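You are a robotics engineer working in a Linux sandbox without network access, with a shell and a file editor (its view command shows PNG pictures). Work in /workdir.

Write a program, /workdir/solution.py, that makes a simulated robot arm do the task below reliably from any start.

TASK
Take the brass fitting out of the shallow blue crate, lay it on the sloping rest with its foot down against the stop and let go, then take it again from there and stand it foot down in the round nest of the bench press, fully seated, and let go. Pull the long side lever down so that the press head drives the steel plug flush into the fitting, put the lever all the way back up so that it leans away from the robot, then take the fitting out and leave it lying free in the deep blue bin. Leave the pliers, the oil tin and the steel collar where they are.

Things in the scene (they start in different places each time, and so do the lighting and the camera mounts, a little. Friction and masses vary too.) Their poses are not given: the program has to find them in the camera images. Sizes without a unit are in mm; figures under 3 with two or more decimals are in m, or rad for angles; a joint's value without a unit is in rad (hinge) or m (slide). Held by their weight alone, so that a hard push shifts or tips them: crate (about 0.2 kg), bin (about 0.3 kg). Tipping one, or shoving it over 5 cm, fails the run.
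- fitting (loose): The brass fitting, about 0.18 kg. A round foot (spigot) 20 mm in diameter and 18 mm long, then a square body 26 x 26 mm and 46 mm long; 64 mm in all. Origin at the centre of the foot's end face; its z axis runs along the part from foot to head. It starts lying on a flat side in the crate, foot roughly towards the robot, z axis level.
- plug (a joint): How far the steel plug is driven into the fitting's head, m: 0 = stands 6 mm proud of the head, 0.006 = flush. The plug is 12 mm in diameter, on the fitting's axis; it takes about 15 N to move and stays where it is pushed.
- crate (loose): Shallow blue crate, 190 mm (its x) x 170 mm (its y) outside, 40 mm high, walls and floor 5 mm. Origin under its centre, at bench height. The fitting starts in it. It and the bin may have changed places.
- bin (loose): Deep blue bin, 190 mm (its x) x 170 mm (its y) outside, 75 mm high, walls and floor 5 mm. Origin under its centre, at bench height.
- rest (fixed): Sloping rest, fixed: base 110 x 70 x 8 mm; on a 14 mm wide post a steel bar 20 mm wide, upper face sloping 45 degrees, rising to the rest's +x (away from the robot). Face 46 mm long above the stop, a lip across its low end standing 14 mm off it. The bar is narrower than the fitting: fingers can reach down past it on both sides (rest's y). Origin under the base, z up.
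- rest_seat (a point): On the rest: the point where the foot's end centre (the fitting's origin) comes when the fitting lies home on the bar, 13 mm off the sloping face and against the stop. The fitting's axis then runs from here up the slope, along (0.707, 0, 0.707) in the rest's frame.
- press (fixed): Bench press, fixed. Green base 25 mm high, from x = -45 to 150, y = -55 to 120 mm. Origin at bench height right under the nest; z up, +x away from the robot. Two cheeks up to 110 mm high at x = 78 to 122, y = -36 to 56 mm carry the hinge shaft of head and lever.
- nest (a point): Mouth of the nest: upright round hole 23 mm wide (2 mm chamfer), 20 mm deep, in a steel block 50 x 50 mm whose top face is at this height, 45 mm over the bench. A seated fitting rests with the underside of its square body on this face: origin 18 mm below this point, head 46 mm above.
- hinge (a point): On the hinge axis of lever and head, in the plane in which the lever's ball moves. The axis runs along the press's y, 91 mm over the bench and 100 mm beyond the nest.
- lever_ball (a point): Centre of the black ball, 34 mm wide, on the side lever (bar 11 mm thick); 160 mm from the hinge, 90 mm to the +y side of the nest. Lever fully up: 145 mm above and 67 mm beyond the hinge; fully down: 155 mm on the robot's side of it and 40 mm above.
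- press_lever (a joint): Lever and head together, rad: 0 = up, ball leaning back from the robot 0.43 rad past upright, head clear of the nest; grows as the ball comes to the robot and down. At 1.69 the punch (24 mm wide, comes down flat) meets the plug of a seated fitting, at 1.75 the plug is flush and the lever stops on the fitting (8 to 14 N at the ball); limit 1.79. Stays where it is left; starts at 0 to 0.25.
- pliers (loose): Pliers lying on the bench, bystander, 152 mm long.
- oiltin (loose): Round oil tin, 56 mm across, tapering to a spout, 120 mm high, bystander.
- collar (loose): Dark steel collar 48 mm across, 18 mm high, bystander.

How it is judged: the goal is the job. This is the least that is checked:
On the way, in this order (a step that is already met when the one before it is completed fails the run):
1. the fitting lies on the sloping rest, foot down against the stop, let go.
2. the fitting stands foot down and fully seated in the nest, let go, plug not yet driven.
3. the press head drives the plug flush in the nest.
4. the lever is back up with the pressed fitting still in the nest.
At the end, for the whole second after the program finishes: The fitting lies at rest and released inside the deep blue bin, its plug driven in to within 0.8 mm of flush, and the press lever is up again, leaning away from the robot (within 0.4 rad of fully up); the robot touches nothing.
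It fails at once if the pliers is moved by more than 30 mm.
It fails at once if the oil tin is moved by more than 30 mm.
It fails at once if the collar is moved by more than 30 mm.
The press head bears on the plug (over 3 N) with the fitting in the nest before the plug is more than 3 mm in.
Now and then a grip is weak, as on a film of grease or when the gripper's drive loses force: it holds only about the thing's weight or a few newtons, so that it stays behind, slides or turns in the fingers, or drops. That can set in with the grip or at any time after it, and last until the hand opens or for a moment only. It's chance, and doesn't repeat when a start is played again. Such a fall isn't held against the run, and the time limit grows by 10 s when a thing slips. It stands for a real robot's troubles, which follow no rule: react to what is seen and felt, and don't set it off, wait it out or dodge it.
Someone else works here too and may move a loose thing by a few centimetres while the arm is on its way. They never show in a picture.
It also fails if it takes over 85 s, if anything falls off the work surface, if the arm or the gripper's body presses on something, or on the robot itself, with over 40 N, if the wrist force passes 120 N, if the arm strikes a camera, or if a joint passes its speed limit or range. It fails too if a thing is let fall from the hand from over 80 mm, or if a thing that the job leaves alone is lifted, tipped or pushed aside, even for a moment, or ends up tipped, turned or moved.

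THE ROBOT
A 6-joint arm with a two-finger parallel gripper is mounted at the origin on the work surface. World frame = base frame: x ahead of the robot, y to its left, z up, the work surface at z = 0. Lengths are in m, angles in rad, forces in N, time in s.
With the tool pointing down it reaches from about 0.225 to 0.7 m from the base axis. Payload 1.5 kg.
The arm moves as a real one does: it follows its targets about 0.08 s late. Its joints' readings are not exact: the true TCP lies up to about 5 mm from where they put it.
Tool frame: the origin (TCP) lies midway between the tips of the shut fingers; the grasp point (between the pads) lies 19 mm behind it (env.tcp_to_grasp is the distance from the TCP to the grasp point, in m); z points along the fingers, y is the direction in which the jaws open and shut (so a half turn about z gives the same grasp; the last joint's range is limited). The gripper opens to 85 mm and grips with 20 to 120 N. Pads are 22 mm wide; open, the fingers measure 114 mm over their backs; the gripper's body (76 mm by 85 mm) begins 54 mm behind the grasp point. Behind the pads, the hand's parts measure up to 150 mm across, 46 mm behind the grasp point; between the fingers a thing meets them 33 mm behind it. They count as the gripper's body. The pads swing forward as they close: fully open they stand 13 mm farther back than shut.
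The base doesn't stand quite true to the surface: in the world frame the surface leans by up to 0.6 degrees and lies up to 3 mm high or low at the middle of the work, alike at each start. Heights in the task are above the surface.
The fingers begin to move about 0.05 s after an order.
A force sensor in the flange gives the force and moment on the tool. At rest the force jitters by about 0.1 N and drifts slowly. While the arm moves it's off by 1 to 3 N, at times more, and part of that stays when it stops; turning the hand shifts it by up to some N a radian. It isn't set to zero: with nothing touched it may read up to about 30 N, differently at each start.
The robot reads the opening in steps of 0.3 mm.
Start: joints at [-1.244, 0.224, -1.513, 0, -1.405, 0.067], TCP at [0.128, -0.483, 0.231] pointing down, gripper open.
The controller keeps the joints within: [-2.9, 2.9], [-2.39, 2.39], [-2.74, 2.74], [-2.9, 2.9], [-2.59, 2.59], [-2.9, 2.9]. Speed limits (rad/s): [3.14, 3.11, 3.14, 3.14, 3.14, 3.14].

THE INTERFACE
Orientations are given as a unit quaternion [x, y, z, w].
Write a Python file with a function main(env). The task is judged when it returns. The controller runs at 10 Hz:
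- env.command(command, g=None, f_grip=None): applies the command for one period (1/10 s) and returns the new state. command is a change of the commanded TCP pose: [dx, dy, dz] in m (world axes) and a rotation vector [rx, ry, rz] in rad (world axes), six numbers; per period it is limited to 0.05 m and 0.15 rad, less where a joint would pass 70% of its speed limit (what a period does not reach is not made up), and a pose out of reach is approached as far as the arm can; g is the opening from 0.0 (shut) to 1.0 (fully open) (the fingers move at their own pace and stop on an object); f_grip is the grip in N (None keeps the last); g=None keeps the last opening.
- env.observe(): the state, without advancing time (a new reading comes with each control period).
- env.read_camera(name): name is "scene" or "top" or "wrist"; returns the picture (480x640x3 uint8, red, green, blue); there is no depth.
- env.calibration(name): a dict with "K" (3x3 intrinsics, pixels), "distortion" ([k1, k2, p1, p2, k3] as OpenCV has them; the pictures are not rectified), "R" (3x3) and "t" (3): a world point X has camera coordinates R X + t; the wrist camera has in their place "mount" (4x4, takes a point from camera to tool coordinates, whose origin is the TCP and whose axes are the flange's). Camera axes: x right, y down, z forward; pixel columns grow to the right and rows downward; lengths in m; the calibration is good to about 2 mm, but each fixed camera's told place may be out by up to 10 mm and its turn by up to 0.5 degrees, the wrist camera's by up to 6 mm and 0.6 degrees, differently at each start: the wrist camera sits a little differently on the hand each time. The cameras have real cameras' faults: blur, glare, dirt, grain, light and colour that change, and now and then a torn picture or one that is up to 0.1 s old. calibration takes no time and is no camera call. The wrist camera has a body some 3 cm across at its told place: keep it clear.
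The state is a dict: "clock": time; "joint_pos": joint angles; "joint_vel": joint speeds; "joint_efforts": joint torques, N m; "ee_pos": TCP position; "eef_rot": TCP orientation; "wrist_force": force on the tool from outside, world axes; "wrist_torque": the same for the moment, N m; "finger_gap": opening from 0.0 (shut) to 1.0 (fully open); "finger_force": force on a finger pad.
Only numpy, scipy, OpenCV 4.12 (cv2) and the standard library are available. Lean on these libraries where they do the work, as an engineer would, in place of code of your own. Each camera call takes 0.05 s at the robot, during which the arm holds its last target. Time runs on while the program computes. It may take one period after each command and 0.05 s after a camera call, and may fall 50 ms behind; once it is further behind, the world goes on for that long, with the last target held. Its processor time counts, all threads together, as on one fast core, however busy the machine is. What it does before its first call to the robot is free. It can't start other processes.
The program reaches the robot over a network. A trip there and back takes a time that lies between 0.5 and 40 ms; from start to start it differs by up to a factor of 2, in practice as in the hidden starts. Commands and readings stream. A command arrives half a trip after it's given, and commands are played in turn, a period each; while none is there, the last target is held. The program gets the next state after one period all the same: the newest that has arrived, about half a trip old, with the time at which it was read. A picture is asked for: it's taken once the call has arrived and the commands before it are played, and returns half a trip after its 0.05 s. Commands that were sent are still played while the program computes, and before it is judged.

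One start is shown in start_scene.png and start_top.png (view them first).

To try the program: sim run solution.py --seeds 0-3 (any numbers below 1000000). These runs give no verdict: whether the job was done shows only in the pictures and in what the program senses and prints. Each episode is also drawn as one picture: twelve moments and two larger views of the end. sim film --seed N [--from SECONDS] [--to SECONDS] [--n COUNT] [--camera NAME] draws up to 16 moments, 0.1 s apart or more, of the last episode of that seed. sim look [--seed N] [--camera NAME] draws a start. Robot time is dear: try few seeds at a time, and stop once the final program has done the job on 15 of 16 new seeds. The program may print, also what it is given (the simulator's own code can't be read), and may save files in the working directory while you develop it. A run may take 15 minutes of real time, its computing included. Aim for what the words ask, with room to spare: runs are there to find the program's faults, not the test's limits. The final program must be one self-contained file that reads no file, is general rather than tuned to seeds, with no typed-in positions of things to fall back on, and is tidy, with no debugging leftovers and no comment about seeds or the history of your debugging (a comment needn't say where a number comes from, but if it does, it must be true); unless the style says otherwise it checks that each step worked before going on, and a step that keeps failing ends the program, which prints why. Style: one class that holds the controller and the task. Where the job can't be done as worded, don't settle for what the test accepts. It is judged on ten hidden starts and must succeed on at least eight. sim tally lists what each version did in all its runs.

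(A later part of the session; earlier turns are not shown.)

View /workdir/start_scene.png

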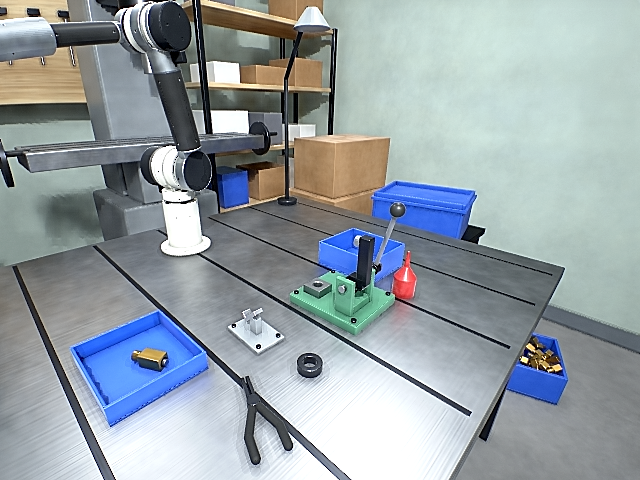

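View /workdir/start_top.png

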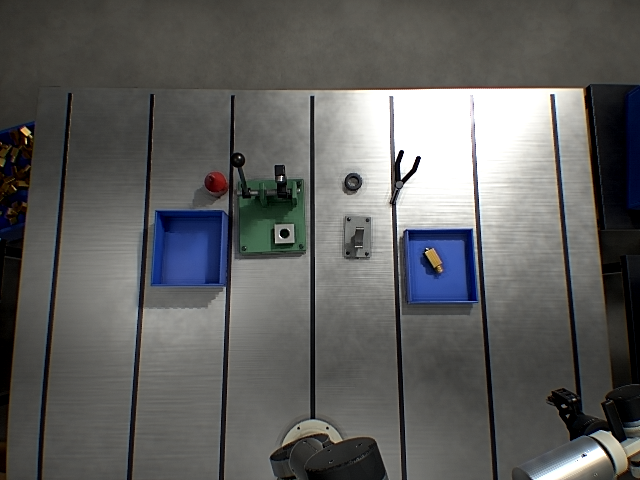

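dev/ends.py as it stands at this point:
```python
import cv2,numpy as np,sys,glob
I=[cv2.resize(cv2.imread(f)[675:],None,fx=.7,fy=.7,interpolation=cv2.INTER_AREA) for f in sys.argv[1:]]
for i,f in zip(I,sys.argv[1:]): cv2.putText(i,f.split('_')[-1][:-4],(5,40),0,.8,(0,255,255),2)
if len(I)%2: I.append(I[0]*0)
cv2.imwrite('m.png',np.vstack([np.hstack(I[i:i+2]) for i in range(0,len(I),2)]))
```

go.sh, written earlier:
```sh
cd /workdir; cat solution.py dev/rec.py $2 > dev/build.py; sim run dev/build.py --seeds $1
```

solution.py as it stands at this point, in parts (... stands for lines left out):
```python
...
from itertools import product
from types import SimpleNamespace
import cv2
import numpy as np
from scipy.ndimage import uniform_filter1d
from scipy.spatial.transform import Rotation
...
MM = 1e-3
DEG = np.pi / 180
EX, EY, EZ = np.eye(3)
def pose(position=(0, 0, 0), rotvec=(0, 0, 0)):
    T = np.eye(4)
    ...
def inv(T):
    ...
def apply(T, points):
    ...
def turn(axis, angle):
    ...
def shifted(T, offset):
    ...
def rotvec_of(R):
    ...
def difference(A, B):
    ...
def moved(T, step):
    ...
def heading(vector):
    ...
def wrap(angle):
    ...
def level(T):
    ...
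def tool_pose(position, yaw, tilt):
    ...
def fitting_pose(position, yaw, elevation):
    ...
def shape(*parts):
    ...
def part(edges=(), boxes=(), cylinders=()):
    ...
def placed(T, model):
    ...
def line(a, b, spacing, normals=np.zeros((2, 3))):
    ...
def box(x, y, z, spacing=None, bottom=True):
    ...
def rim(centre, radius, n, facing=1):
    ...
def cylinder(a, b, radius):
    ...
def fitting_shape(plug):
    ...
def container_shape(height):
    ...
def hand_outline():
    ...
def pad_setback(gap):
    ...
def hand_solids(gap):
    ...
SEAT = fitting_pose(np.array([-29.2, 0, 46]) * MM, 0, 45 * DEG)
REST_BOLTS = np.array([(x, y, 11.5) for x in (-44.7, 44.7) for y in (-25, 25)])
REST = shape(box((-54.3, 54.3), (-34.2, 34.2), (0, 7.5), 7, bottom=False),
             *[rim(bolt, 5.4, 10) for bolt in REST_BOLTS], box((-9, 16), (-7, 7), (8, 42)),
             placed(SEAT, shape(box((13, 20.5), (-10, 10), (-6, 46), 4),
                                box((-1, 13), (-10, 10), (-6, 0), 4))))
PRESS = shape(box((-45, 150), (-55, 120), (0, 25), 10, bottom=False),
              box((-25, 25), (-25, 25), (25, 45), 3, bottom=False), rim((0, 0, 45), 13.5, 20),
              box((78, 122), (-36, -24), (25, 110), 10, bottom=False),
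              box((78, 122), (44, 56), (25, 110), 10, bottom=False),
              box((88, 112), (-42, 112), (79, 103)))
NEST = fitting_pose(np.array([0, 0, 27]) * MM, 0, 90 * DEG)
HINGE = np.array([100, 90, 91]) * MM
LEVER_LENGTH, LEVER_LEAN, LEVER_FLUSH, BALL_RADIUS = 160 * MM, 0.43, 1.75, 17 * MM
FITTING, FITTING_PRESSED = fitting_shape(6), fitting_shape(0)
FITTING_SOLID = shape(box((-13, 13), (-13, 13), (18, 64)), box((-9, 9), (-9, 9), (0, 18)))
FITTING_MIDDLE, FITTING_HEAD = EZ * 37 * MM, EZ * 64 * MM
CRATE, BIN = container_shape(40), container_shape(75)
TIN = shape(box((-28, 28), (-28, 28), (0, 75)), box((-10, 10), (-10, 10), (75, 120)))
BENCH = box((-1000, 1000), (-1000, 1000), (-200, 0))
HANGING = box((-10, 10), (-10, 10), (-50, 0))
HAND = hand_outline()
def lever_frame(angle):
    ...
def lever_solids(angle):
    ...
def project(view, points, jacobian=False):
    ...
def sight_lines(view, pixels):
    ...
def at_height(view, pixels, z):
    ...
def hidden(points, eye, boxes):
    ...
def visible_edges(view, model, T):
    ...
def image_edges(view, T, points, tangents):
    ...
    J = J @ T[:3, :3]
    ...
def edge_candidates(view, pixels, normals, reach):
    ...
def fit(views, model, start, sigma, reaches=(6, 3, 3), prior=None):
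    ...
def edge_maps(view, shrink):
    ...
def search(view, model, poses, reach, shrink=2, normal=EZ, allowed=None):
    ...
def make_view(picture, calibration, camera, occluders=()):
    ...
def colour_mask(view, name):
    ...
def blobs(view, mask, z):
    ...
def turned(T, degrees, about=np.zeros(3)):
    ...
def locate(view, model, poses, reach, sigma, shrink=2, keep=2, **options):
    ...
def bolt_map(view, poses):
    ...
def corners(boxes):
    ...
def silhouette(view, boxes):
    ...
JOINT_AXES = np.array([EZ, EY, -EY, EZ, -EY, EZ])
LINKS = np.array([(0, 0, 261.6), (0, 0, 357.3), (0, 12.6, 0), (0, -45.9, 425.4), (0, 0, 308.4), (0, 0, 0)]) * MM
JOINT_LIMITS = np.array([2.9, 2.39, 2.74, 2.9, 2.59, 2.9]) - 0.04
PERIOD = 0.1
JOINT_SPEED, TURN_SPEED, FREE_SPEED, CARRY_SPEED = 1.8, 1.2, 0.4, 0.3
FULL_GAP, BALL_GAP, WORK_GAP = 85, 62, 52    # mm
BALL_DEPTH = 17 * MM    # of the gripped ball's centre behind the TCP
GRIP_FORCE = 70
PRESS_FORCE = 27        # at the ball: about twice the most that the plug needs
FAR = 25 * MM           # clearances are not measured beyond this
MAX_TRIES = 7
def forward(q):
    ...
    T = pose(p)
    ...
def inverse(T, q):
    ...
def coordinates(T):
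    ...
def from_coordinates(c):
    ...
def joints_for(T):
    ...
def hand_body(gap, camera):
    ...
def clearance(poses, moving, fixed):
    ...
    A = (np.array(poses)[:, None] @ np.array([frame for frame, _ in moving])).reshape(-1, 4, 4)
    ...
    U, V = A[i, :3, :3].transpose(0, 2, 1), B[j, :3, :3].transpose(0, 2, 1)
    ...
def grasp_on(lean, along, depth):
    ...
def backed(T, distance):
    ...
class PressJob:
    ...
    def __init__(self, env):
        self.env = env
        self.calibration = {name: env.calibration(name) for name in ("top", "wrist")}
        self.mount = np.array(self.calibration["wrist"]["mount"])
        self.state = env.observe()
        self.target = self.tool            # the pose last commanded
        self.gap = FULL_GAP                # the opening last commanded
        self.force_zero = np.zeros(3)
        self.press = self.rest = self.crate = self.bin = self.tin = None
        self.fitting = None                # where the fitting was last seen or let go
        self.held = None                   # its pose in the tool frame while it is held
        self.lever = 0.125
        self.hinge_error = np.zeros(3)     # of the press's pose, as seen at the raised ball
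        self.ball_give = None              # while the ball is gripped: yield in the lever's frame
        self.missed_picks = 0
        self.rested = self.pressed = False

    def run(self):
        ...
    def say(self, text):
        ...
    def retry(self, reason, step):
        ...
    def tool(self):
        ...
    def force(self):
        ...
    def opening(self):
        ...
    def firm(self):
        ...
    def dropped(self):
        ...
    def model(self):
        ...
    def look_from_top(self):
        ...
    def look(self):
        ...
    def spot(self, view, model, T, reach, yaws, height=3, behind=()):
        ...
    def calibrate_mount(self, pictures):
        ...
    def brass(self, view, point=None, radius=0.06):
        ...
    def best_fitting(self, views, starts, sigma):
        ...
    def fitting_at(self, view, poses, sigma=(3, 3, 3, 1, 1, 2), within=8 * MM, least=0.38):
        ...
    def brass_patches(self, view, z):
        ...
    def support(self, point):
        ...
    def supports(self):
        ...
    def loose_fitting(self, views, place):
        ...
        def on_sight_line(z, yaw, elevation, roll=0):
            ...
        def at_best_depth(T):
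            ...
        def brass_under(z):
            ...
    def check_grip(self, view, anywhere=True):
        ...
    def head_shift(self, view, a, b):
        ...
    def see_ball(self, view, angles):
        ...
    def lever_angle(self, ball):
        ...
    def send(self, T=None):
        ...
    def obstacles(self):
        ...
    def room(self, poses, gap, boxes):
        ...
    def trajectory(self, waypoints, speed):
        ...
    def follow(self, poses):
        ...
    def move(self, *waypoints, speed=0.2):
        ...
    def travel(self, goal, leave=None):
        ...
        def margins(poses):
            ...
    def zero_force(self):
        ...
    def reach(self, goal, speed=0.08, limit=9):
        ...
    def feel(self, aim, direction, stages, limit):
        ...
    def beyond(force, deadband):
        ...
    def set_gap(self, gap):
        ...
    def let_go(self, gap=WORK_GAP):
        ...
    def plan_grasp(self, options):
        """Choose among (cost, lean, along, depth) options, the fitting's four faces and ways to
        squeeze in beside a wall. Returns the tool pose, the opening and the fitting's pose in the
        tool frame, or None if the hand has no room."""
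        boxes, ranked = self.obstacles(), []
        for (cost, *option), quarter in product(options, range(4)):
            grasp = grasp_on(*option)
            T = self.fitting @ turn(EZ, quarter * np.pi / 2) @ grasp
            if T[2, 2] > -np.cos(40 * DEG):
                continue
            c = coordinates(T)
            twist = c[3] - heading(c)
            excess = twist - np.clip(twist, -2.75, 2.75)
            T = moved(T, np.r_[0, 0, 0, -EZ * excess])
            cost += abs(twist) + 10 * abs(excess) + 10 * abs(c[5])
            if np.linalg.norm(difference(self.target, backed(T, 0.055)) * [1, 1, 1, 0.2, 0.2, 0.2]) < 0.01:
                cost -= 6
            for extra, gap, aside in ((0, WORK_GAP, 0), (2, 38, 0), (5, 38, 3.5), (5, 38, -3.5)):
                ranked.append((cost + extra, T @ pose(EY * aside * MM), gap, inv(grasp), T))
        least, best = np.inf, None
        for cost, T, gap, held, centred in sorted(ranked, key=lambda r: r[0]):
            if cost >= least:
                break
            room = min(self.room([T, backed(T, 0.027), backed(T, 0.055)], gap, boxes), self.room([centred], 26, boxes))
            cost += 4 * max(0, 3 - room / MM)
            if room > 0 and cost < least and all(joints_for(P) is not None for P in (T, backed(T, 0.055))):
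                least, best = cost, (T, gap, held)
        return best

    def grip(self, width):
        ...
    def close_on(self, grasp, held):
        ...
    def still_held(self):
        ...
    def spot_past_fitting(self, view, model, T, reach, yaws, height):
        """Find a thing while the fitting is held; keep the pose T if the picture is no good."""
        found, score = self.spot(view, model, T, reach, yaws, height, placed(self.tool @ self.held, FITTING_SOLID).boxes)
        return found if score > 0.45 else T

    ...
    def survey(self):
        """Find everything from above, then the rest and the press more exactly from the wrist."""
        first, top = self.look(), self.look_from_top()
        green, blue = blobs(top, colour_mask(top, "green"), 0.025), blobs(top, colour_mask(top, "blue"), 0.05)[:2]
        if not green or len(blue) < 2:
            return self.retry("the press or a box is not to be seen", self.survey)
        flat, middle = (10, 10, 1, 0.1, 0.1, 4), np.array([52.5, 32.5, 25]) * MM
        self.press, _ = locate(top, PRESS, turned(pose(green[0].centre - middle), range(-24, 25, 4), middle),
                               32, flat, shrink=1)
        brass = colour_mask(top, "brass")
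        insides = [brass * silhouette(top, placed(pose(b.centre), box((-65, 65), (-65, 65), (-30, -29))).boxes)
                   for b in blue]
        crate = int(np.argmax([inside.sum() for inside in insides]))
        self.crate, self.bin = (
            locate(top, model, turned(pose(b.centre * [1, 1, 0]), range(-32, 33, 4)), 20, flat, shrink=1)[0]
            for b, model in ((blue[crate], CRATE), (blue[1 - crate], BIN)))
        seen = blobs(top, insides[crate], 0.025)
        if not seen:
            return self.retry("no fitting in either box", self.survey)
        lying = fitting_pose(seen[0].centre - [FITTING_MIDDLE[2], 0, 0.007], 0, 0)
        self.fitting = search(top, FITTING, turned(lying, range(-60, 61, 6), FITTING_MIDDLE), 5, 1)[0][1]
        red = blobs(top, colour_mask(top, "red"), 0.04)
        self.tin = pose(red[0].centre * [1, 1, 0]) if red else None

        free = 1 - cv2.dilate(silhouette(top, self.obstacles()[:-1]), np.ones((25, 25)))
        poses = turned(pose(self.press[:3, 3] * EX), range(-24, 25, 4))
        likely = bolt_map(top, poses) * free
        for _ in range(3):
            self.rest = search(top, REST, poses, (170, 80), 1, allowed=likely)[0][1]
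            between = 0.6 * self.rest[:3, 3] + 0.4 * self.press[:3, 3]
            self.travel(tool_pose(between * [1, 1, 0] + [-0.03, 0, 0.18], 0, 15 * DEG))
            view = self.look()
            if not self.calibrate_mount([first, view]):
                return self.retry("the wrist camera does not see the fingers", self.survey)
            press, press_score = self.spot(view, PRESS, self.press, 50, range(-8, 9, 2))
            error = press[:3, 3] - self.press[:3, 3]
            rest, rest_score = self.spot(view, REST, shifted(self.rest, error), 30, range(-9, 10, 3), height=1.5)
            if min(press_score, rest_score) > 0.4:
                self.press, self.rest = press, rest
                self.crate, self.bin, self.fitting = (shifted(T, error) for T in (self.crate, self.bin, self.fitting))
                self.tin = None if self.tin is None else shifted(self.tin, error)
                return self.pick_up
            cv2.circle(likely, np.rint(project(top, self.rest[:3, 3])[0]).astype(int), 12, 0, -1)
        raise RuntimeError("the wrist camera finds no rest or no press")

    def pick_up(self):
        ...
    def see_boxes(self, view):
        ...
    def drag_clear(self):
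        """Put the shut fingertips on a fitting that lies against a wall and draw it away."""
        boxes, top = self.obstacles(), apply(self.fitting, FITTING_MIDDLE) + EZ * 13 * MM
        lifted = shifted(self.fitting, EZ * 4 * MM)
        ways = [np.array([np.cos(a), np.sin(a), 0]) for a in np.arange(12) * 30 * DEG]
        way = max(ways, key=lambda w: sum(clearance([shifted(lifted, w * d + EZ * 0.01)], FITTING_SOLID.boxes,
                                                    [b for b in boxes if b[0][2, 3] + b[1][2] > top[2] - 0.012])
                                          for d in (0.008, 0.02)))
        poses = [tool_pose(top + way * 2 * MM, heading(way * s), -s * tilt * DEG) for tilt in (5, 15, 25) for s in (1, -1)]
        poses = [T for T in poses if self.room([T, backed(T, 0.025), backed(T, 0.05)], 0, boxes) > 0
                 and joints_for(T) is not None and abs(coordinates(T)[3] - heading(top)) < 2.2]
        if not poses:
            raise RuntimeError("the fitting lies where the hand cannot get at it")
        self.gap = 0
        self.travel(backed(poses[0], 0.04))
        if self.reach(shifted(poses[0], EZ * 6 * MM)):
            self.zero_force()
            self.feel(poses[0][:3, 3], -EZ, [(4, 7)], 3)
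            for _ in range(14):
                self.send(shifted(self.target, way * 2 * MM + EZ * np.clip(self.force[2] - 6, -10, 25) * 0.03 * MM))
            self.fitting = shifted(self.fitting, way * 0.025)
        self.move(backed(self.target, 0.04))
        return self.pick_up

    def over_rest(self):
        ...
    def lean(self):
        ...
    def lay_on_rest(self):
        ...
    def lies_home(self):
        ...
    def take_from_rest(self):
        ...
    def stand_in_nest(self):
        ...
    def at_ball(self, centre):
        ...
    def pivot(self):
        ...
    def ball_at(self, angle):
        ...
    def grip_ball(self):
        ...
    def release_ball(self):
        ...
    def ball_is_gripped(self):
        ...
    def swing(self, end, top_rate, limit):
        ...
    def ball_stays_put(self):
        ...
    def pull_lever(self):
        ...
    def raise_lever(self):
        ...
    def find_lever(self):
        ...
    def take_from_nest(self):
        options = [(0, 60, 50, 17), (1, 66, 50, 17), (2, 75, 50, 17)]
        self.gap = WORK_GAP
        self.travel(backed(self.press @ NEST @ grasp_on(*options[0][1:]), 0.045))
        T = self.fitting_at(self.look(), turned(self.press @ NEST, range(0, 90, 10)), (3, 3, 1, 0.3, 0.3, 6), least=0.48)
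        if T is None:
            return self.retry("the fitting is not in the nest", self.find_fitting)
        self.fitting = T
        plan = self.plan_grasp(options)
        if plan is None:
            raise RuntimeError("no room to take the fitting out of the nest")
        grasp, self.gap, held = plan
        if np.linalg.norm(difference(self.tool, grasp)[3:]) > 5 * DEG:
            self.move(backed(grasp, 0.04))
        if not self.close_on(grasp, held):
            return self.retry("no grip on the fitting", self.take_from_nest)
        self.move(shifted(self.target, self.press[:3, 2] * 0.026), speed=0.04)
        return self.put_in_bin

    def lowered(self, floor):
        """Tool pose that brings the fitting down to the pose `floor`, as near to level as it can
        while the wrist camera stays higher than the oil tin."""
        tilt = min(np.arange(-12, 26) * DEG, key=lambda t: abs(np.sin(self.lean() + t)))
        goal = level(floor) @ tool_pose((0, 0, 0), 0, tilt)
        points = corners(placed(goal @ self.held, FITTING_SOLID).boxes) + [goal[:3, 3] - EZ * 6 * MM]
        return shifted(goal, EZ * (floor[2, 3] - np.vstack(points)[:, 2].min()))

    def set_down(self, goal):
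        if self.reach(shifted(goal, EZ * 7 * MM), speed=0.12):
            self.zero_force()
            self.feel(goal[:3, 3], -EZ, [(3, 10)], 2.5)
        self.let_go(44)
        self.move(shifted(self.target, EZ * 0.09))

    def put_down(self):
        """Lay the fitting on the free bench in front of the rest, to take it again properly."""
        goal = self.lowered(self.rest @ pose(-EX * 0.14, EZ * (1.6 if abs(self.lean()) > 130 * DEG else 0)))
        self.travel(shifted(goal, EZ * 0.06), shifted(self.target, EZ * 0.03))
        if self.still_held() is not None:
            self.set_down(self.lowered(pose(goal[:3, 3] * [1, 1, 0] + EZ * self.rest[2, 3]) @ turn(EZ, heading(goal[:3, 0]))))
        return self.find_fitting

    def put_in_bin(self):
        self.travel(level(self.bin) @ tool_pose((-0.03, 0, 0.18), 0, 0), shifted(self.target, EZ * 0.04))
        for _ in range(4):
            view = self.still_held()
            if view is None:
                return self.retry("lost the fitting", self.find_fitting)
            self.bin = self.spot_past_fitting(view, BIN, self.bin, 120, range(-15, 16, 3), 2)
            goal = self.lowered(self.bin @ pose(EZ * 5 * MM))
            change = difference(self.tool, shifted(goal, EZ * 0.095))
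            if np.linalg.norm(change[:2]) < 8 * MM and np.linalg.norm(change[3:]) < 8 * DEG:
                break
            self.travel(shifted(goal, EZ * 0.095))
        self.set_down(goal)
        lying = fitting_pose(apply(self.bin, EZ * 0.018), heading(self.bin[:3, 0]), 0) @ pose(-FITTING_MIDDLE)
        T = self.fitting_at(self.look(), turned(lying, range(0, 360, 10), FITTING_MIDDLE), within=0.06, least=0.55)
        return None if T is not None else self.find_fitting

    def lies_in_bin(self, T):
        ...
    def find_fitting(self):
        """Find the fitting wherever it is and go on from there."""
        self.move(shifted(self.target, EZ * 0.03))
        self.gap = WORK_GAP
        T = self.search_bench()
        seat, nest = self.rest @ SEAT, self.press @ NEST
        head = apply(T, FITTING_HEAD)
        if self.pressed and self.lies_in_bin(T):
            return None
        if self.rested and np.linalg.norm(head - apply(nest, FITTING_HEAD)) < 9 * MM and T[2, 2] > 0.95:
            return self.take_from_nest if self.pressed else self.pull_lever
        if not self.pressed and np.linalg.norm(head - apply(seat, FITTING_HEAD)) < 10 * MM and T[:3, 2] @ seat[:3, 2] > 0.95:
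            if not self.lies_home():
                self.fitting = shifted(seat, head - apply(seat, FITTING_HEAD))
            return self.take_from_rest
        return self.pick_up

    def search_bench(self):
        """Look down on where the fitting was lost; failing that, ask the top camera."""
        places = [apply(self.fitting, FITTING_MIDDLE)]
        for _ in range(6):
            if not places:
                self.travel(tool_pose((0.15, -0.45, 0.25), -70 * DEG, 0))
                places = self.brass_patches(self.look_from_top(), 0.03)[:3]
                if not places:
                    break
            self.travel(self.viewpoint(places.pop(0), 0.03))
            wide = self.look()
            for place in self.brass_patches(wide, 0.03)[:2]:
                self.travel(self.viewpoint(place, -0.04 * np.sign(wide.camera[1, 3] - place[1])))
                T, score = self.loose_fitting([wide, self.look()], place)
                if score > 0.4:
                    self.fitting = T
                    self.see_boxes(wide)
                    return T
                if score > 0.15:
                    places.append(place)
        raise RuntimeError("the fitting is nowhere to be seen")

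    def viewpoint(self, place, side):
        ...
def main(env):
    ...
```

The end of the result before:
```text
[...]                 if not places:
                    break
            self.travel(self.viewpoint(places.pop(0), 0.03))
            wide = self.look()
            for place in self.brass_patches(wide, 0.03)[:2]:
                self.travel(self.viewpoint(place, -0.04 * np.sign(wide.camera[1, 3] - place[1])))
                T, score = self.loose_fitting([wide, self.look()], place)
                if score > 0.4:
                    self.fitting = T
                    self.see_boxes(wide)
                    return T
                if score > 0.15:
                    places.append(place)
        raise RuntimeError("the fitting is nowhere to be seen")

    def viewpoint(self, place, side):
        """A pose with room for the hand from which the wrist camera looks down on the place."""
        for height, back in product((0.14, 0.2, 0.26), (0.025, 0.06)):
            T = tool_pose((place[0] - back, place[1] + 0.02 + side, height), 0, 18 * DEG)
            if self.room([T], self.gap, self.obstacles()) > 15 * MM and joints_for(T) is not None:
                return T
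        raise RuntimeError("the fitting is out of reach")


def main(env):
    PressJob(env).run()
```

```bash
cd /workdir && cp solution.py dev/solution_before_final.py && python3 - <<'EOF'
s=open('solution.py').read()
def sub(a,b):
    global s
    assert s.count(a)==1,(s.count(a),a)
    s=s.replace(a,b)
sub('''        self.target = self.tool            # the pose last commanded
''','''        self.home = self.tool              # out of the top camera's way
        self.target = self.tool            # the pose last commanded
''')
sub("self.travel(tool_pose((0.15, -0.45, 0.25), -70 * DEG, 0))","self.travel(self.home)")
sub('''                return self.retry("the wrist camera does not see the fingers", self.survey)
''','''                self.travel(self.home)
                self.rest = None
                return self.retry("the wrist camera does not see the fingers", self.survey)
''')
sub('''            room = min(self.room([T, backed(T, 0.027), backed(T, 0.055)], gap, boxes), self.room([centred], 26, boxes))
''','''            room = min(self.room([T, backed(T, 0.027), backed(T, 0.055)], gap, boxes),
                       self.room([centred], 26, boxes))
''')
sub('''        found, score = self.spot(view, model, T, reach, yaws, height, placed(self.tool @ self.held, FITTING_SOLID).boxes)
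''','''        fitting = placed(self.tool @ self.held, FITTING_SOLID)
        found, score = self.spot(view, model, T, reach, yaws, height, fitting.boxes)
''')
a=s.index("        boxes, top = self.obstacles(), apply(self.fitting, FITTING_MIDDLE) + EZ * 13 * MM")
b=s.index("        poses = [T for T in poses if self.room([T, backed(T, 0.025)")
s=s[:a]+'''        boxes, top = self.obstacles(), apply(self.fitting, FITTING_MIDDLE) + EZ * 13 * MM
        walls = [(frame, half) for frame, half in boxes if frame[2, 3] + half[2] > top[2] - 0.012]

        def freedom(way):
            places = [shifted(self.fitting, way * distance + EZ * 0.014) for distance in (0.008, 0.02)]
            return sum(clearance([T], FITTING_SOLID.boxes, walls) for T in places)

        way = max((turn(EZ, a * DEG)[:3, 0] for a in range(0, 360, 30)), key=freedom)
        poses = [tool_pose(top + way * 2 * MM, heading(way * s), -s * tilt * DEG)
                 for tilt in (5, 15, 25) for s in (1, -1)]
'''+s[b:]
sub('''        T = self.fitting_at(self.look(), turned(self.press @ NEST, range(0, 90, 10)), (3, 3, 1, 0.3, 0.3, 6), least=0.48)
''','''        poses = turned(self.press @ NEST, range(0, 90, 10))
        T = self.fitting_at(self.look(), poses, (3, 3, 1, 0.3, 0.3, 6), least=0.48)
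''')
a=s.index("    def set_down(self, goal):")
b=s.index("    def put_in_bin(self):")
s=s[:a]+'''    def set_down(self, goal):
        """Lower the fitting until it touches, and let go. False, and still holding it, if something
        stops the hand well short of the goal."""
        if self.reach(shifted(goal, EZ * 7 * MM), speed=0.12):
            self.zero_force()
            self.feel(goal[:3, 3], -EZ, [(3, 10)], 2.5)
        elif self.tool[2, 3] - goal[2, 3] > 0.025:
            return False
        self.let_go(44)
        self.move(shifted(self.target, EZ * 0.09))
        return True

    def put_down(self):
        """Lay the fitting on the free bench in front of the rest, to take it again properly."""
        floor = self.rest @ pose(-EX * 0.14, EZ * (1.6 if abs(self.lean()) > 130 * DEG else 0))
        self.travel(shifted(self.lowered(floor), EZ * 0.06), shifted(self.target, EZ * 0.03))
        if self.still_held() is not None and not self.set_down(self.lowered(floor)):
            return self.retry("something is in the way", self.put_down)
        return self.find_fitting

'''+s[b:]
sub('''        self.set_down(goal)
        lying''','''        if not self.set_down(goal):
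            return self.retry("something is in the way", self.put_in_bin)
        lying''')
sub('''        head = apply(T, FITTING_HEAD)
        if self.pressed and self.lies_in_bin(T):
            return None
        if self.rested and np.linalg.norm(head - apply(nest, FITTING_HEAD)) < 9 * MM and T[2, 2] > 0.95:
            return self.take_from_nest if self.pressed else self.pull_lever
        if not self.pressed and np.linalg.norm(head - apply(seat, FITTING_HEAD)) < 10 * MM and T[:3, 2] @ seat[:3, 2] > 0.95:
            if not self.lies_home():
                self.fitting = shifted(seat, head - apply(seat, FITTING_HEAD))
''','''
        def offset(home):
            return apply(T, FITTING_HEAD) - apply(home, FITTING_HEAD)

        def is_at(home):
            return np.linalg.norm(offset(home)) < 9 * MM and T[:3, 2] @ home[:3, 2] > 0.95

        if self.pressed and self.lies_in_bin(T):
            return None
        if self.rested and is_at(nest):
            return self.take_from_nest if self.pressed else self.pull_lever
        if not self.pressed and is_at(seat):
            if not self.lies_home():
                self.fitting = shifted(seat, offset(seat))
''')
open('solution.py','w').write(s)
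EOF
awk 'length>120{print FILENAME": "FNR": "length}' solution.py; python3 -c "import solution"; python3 -m pyflakes solution.py 2>/dev/null; cat dev/go.sh; cat dev/drop.py | head -80; sim tally
```

```text
cd /workdir; cat solution.py dev/rec.py $2 > dev/build.py; sim run dev/build.py --seeds $1

_rng=None
def _drop(self):
    global _rng
    if _rng is None: _rng=np.random.default_rng(int(abs(self.press[0,3])*1e6))
    k=_rng.integers(5)
    base,lo,hi=[(self.press,(-.06,-.07,.09),(.0,.1,.11)),(self.rest,(-.06,-.04,.11),(.02,.04,.12)),(self.rest,(-.1,-.08,.09),(-.03,.1,.12)),(self.press,(-.07,.0,.08),(-.04,.13,.1)),(self.crate,(-.08,-.08,.08),(.0,.08,.11))][k]
    T=tool_pose(apply(base,_rng.uniform(lo,hi)),_rng.uniform(-.3,.3),_rng.uniform(0,.5))
    self.travel(T,shifted(self.target,EZ*.06));self.say(f'  drop {k}, lean {self.lean()/DEG:.0f}')
    self.let_go(40);self.send();self.send();self.send()
    return self.find_fitting
PressJob.lay_on_rest=_drop;PressJob.stand_in_nest=_drop
MAX_TRIES=50
_run=PressJob.find_fitting
def find_fitting(self):
    if self.state['clock']>72: return None
    r=_run(self);T=self.fitting;self.say(f'  at {np.round(apply(T,FITTING_MIDDLE)*1e3)} yaw {heading(T[:3,2])/DEG:.0f} elev {np.arcsin(T[2,2])/DEG:.0f}');return r
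PressJob.find_fitting=find_fitting
version 1, dev/p0.py: 1 runs, on seeds 1; peak wrist force 0 N, highest fall 0 mm, largest shift of a thing to be left alone 0 mm
version 2, dev/p1.py: 1 runs, on seeds 1; peak wrist force 2 N, highest fall 0 mm, largest shift of a thing to be left alone 0 mm
version 3, dev/build.py: 1 runs, on seeds 1; peak wrist force 59 N, highest fall 0 mm, largest shift of a thing to be left alone 3 mm
version 4, dev/build.py: 2 runs, on seeds 2-3; peak wrist force 15 N, highest fall 0 mm, largest shift of a thing to be left alone 0 mm
version 5, dev/build.py: 4 runs, on seeds 2-5; peak wrist force 46 N, highest fall 16 mm, largest shift of a thing to be left alone 0 mm
version 6, dev/build.py: 2 runs, on seeds 6-7; peak wrist force 53 N, highest fall 59 mm, largest shift of a thing to be left alone 65 mm
version 7, dev/build.py: 6 runs, on seeds 10-15; peak wrist force 44 N, highest fall 0 mm, largest shift of a thing to be left alone 0 mm
version 8, dev/build.py: 1 runs, on seeds 16; peak wrist force 35 N, highest fall 59 mm, largest shift of a thing to be left alone 16 mm
version 9, dev/build.py: 3 runs, on seeds 17-19; peak wrist force 43 N, highest fall 104 mm, largest shift of a thing to be left alone 0 mm
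The program as it stands hasn't run.
```

```bash
cd /workdir && python3 dev/fake.py 12 2>&1 | tail -5; sim run solution.py --seeds 100-103 2>&1 | tail -90
```

```text
0 [34.1  -0.37  1.69  6.33] [35.8  -0.28  1.84 11.12]
seed 100: ran (44.04 s, 0.62 s of it while the program computed)
  peaks (forces smoothed over 0.04 s; joint_speed as a share of its limit): {'wrist_N': 45.0, 'joint_speed': 0.54}
  printed:
      0.0 s  survey
      2.4 s  pick_up
      5.8 s  lay_on_rest
     11.6 s  take_from_rest
     14.5 s  stand_in_nest
     20.2 s  pull_lever
     28.7 s  raise_lever
     33.6 s  take_from_nest
     37.5 s  put_in_bin
     42.7 s  done: the pressed fitting lies in the bin
seed 101: ran (45.49 s, 0.66 s of it while the program computed)
  peaks (forces smoothed over 0.04 s; joint_speed as a share of its limit): {'wrist_N': 48.21, 'joint_speed': 0.54}
  printed:
      0.0 s  survey
      2.4 s  pick_up
      6.1 s  lay_on_rest
     12.9 s  take_from_rest
     15.6 s  stand_in_nest
     21.2 s  pull_lever
     29.4 s  raise_lever
     34.4 s  take_from_nest
     38.2 s  put_in_bin
     44.1 s  done: the pressed fitting lies in the bin
seed 102: ran (44.81 s, 0.79 s of it while the program computed)
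  peaks (forces smoothed over 0.04 s; joint_speed as a share of its limit): {'wrist_N': 38.19, 'joint_speed': 0.53}; upsets: ['bin was moved 26 mm at 17.9 s']
  printed:
      0.0 s  survey
      0.1 s    no fitting in either box
      0.1 s  survey
      2.8 s  pick_up
      6.3 s  lay_on_rest
     12.4 s  take_from_rest
     15.2 s  stand_in_nest
     20.8 s  pull_lever
     29.3 s  raise_lever
     34.4 s  take_from_nest
     38.2 s  put_in_bin
     43.5 s  done: the pressed fitting lies in the bin
seed 103: ran (49.34 s, 0.68 s of it while the program computed)
  peaks (forces smoothed over 0.04 s; joint_speed as a share of its limit): {'wrist_N': 39.82, 'joint_speed': 0.54}; upsets: ['bin was moved 18 mm at 8.0 s']
  printed:
      0.0 s  survey
      2.5 s  pick_up
      6.0 s  lay_on_rest
     13.0 s  take_from_rest
     15.8 s  stand_in_nest
     21.5 s  pull_lever
     30.2 s  raise_lever
     35.4 s  take_from_nest
     39.3 s  put_in_bin
     45.5 s  find_fitting
     48.0 s  done: the pressed fitting lies in the bin
seed 100 drawn, picture: /workdir/pics/film_25_100.png
seed 101 drawn, picture: /workdir/pics/film_25_101.png
seed 102 drawn, picture: /workdir/pics/film_25_102.png
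seed 103 drawn, picture: /workdir/pics/film_25_103.png
4 run
```

```bash
cd /workdir && sim look --seed 102 --camera top; python3 dev/ends.py pics/film_25_*; ls dev; ls -t pics | head -5
```

View /workdir/m.png

```text
picture: /workdir/pics/look_45.png
a.py
build.py
drop.py
ed.py
ends.py
fake.py
fing.py
fing2.py
fing3.py
geo.py
go.sh
kin.py
p0.py
p1.py
part1.py
part2.py
rec.py
solution_before_final.py
t1.py
t2.py
t3.py
t4.py
t5.py
t6.py
t7.py
t8.py
t9.py
touch.py
turn.py
util.py
v.py
wall.py
look_45.png
film_25_103.png
film_25_102.png
film_25_101.png
film_25_100.png
```

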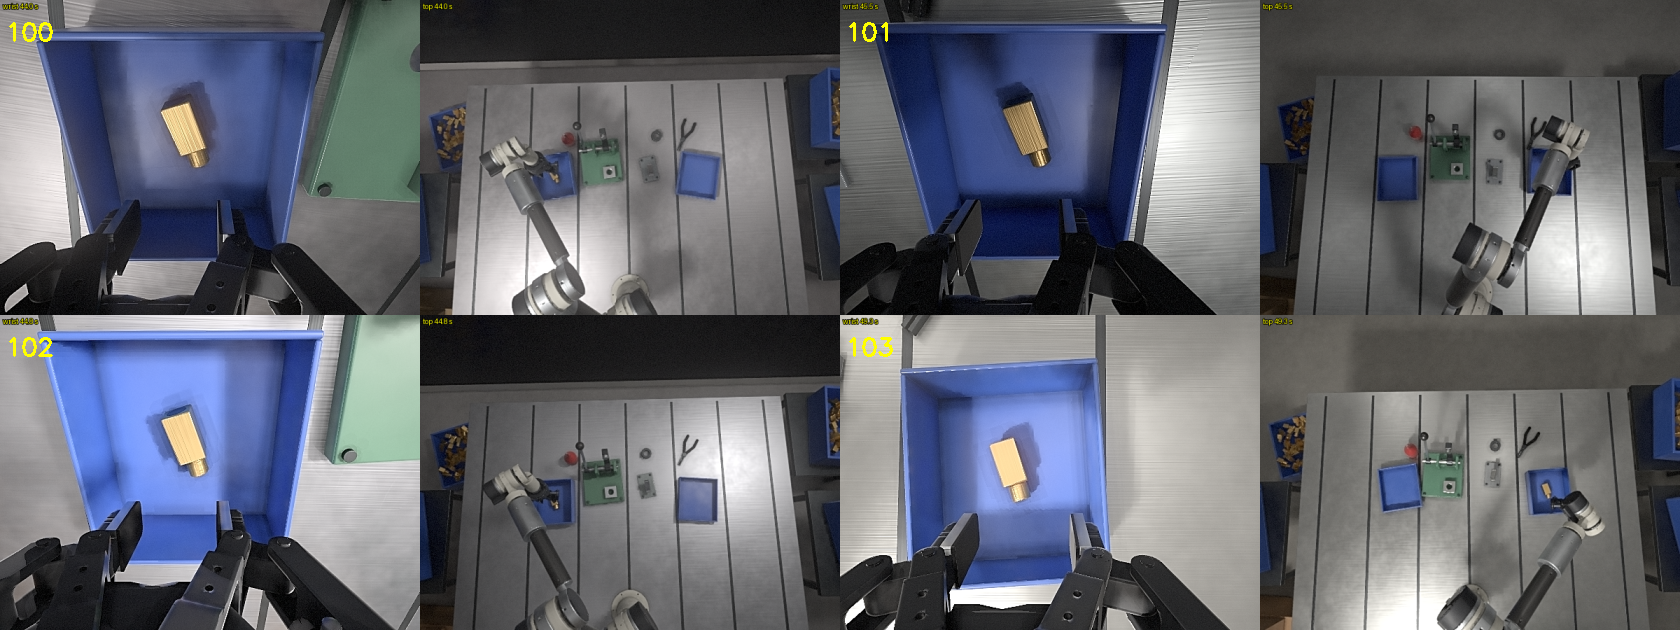

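```bash
cd /workdir && python3 -c "
import cv2
im=cv2.imread('pics/look_45.png');print(im.shape)
cv2.imwrite('m.png',cv2.resize(im[150:360,100:520],None,fx=3.5,fy=3.5,interpolation=cv2.INTER_CUBIC))"; grep -n "look_" dev/*.py | head; ls pics | head -80
```

View /workdir/m.png

```text
(480, 640, 3)
dev/a.py:7:I=cv2.imread('pics/look_1.png');J=cv2.imread('pics/look_8.png')
dev/build.py:615:    def look_from_top(self):
dev/build.py:992:        first, top = self.look(), self.look_from_top()
dev/build.py:1386:                places = self.brass_patches(self.look_from_top(), 0.03)[:3]
dev/part2.py:156:    def look_from_top(self):
dev/part2.py:486:        first, top = self.look(), self.look_from_top()
dev/part2.py:815:                top = self.look_from_top()
dev/solution_before_final.py:615:    def look_from_top(self):
dev/solution_before_final.py:992:        first, top = self.look(), self.look_from_top()
dev/solution_before_final.py:1387:                places = self.brass_patches(self.look_from_top(), 0.03)[:3]
film_11_6.png
film_11_7.png
film_17_10.png
film_17_11.png
film_17_12.png
film_17_13.png
film_17_14.png
film_17_15.png
film_18_16.png
film_21_17.png
film_21_18.png
film_21_19.png
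film_25_100.png
film_25_101.png
film_25_102.png
film_25_103.png
film_2_1.png
film_3_1.png
film_5_2.png
film_5_3.png
film_9_2.png
film_9_3.png
film_9_4.png
film_9_5.png
look_1.png
look_10.png
look_11.png
look_12.png
look_13.png
look_14.png
look_15.png
look_16.png
look_17.png
look_18.png
look_19.png
look_2.png
look_20.png
look_21.png
look_22.png
look_23.png
look_24.png
look_25.png
look_26.png
look_27.png
look_28.png
look_29.png
look_3.png
look_30.png
look_31.png
look_32.png
look_33.png
look_34.png
look_35.png
look_36.png
look_37.png
look_38.png
look_39.png
look_4.png
look_40.png
look_41.png
look_42.png
look_43.png
look_44.png
look_45.png
look_5.png
look_6.png
look_7.png
look_8.png
look_9.png
part_0_3.png
part_1_3.png
```

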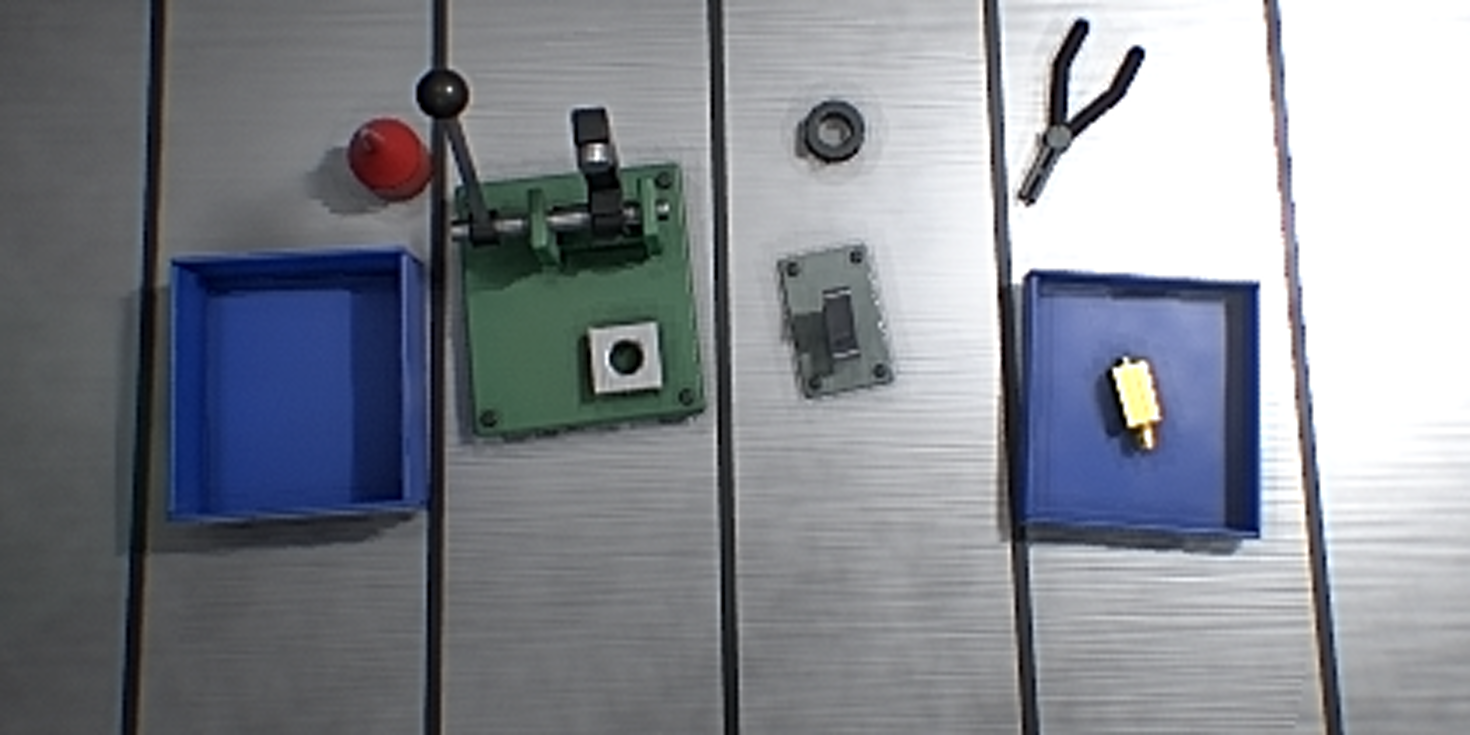

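```bash
cd /workdir && grep -ln "look_\|pics/" dev/t*.py dev/util.py; cat dev/util.py | head -50; mkdir -p tops; for s in $(seq 200 259) 102; do p=$(sim look --seed $s --camera top | awk '{print $2}'); cp $p tops/s$s.png; done; for i in $(seq 1 44); do python3 -c "
import cv2,sys
im=cv2.imread('pics/look_$i.png'); print($i,im.shape,end='; ')"; done
```

```text
dev/t3.py
import pickle,time
def draw(img,view,model,T,col=(0,0,255),Z=1,o=(0,0)):
    p,n,_,u=image_edges(view,T,*visible_edges(view,model,T))
    for q,m in zip(p[u],n[u]):
        t=m[::-1]*[1,-1]*1.2
        a,b=[tuple((((q+s*t)-o+.5)*Z*16-8).astype(int)) for s in(-1,1)]
        cv2.line(img,a,b,col,1,cv2.LINE_AA,4)
def canvas(im,Z=1,gam=.7):
    return cv2.resize((255*(im[...,::-1]/255.)**gam).astype(np.uint8),None,fx=Z,fy=Z,interpolation=cv2.INTER_CUBIC)
def tpose(s): return pose(s['ee_pos'],Rotation.from_quat(s['eef_rot']).as_rotvec())
def fixedcam(c):
    M=np.eye(4);M[:3,:3]=c['R'];M[:3,3]=c['t'];return inv(M)
def sheet(I,n,name='m.png'):
    I=list(I)
    while len(I)%n: I.append(I[0]*0)
    cv2.imwrite(name,np.vstack([np.hstack(I[i:i+n]) for i in range(0,len(I),n)]))
def show(T): return np.r_[T[:3,3]*1e3,rotvec_of(T)/DEG].round(1)
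np.set_printoptions(precision=2,suppress=True,linewidth=170)
1 (480, 640, 3); 2 (480, 640, 3); 3 (480, 640, 3); 4 (480, 640, 3); 5 (480, 640, 3); 6 (480, 640, 3); 7 (480, 640, 3); 8 (480, 640, 3); 9 (480, 640, 3); 10 (480, 640, 3); 11 (480, 640, 3); 12 (480, 640, 3); 13 (480, 640, 3); 14 (480, 640, 3); 15 (480, 640, 3); 16 (480, 640, 3); 17 (480, 640, 3); 18 (480, 640, 3); 19 (480, 640, 3); 20 (480, 640, 3); 21 (480, 640, 3); 22 (480, 640, 3); 23 (480, 640, 3); 24 (480, 640, 3); 25 (480, 640, 3); 26 (480, 640, 3); 27 (480, 640, 3); 28 (480, 640, 3); 29 (480, 640, 3); 30 (480, 640, 3); 31 (480, 640, 3); 32 (480, 640, 3); 33 (480, 640, 3); 34 (480, 640, 3); 35 (480, 640, 3); 36 (480, 640, 3); 37 (480, 640, 3); 38 (480, 640, 3); 39 (480, 640, 3); 40 (480, 640, 3); 41 (480, 640, 3); 42 (480, 640, 3); 43 (480, 640, 3); 44 (480, 640, 3);
```

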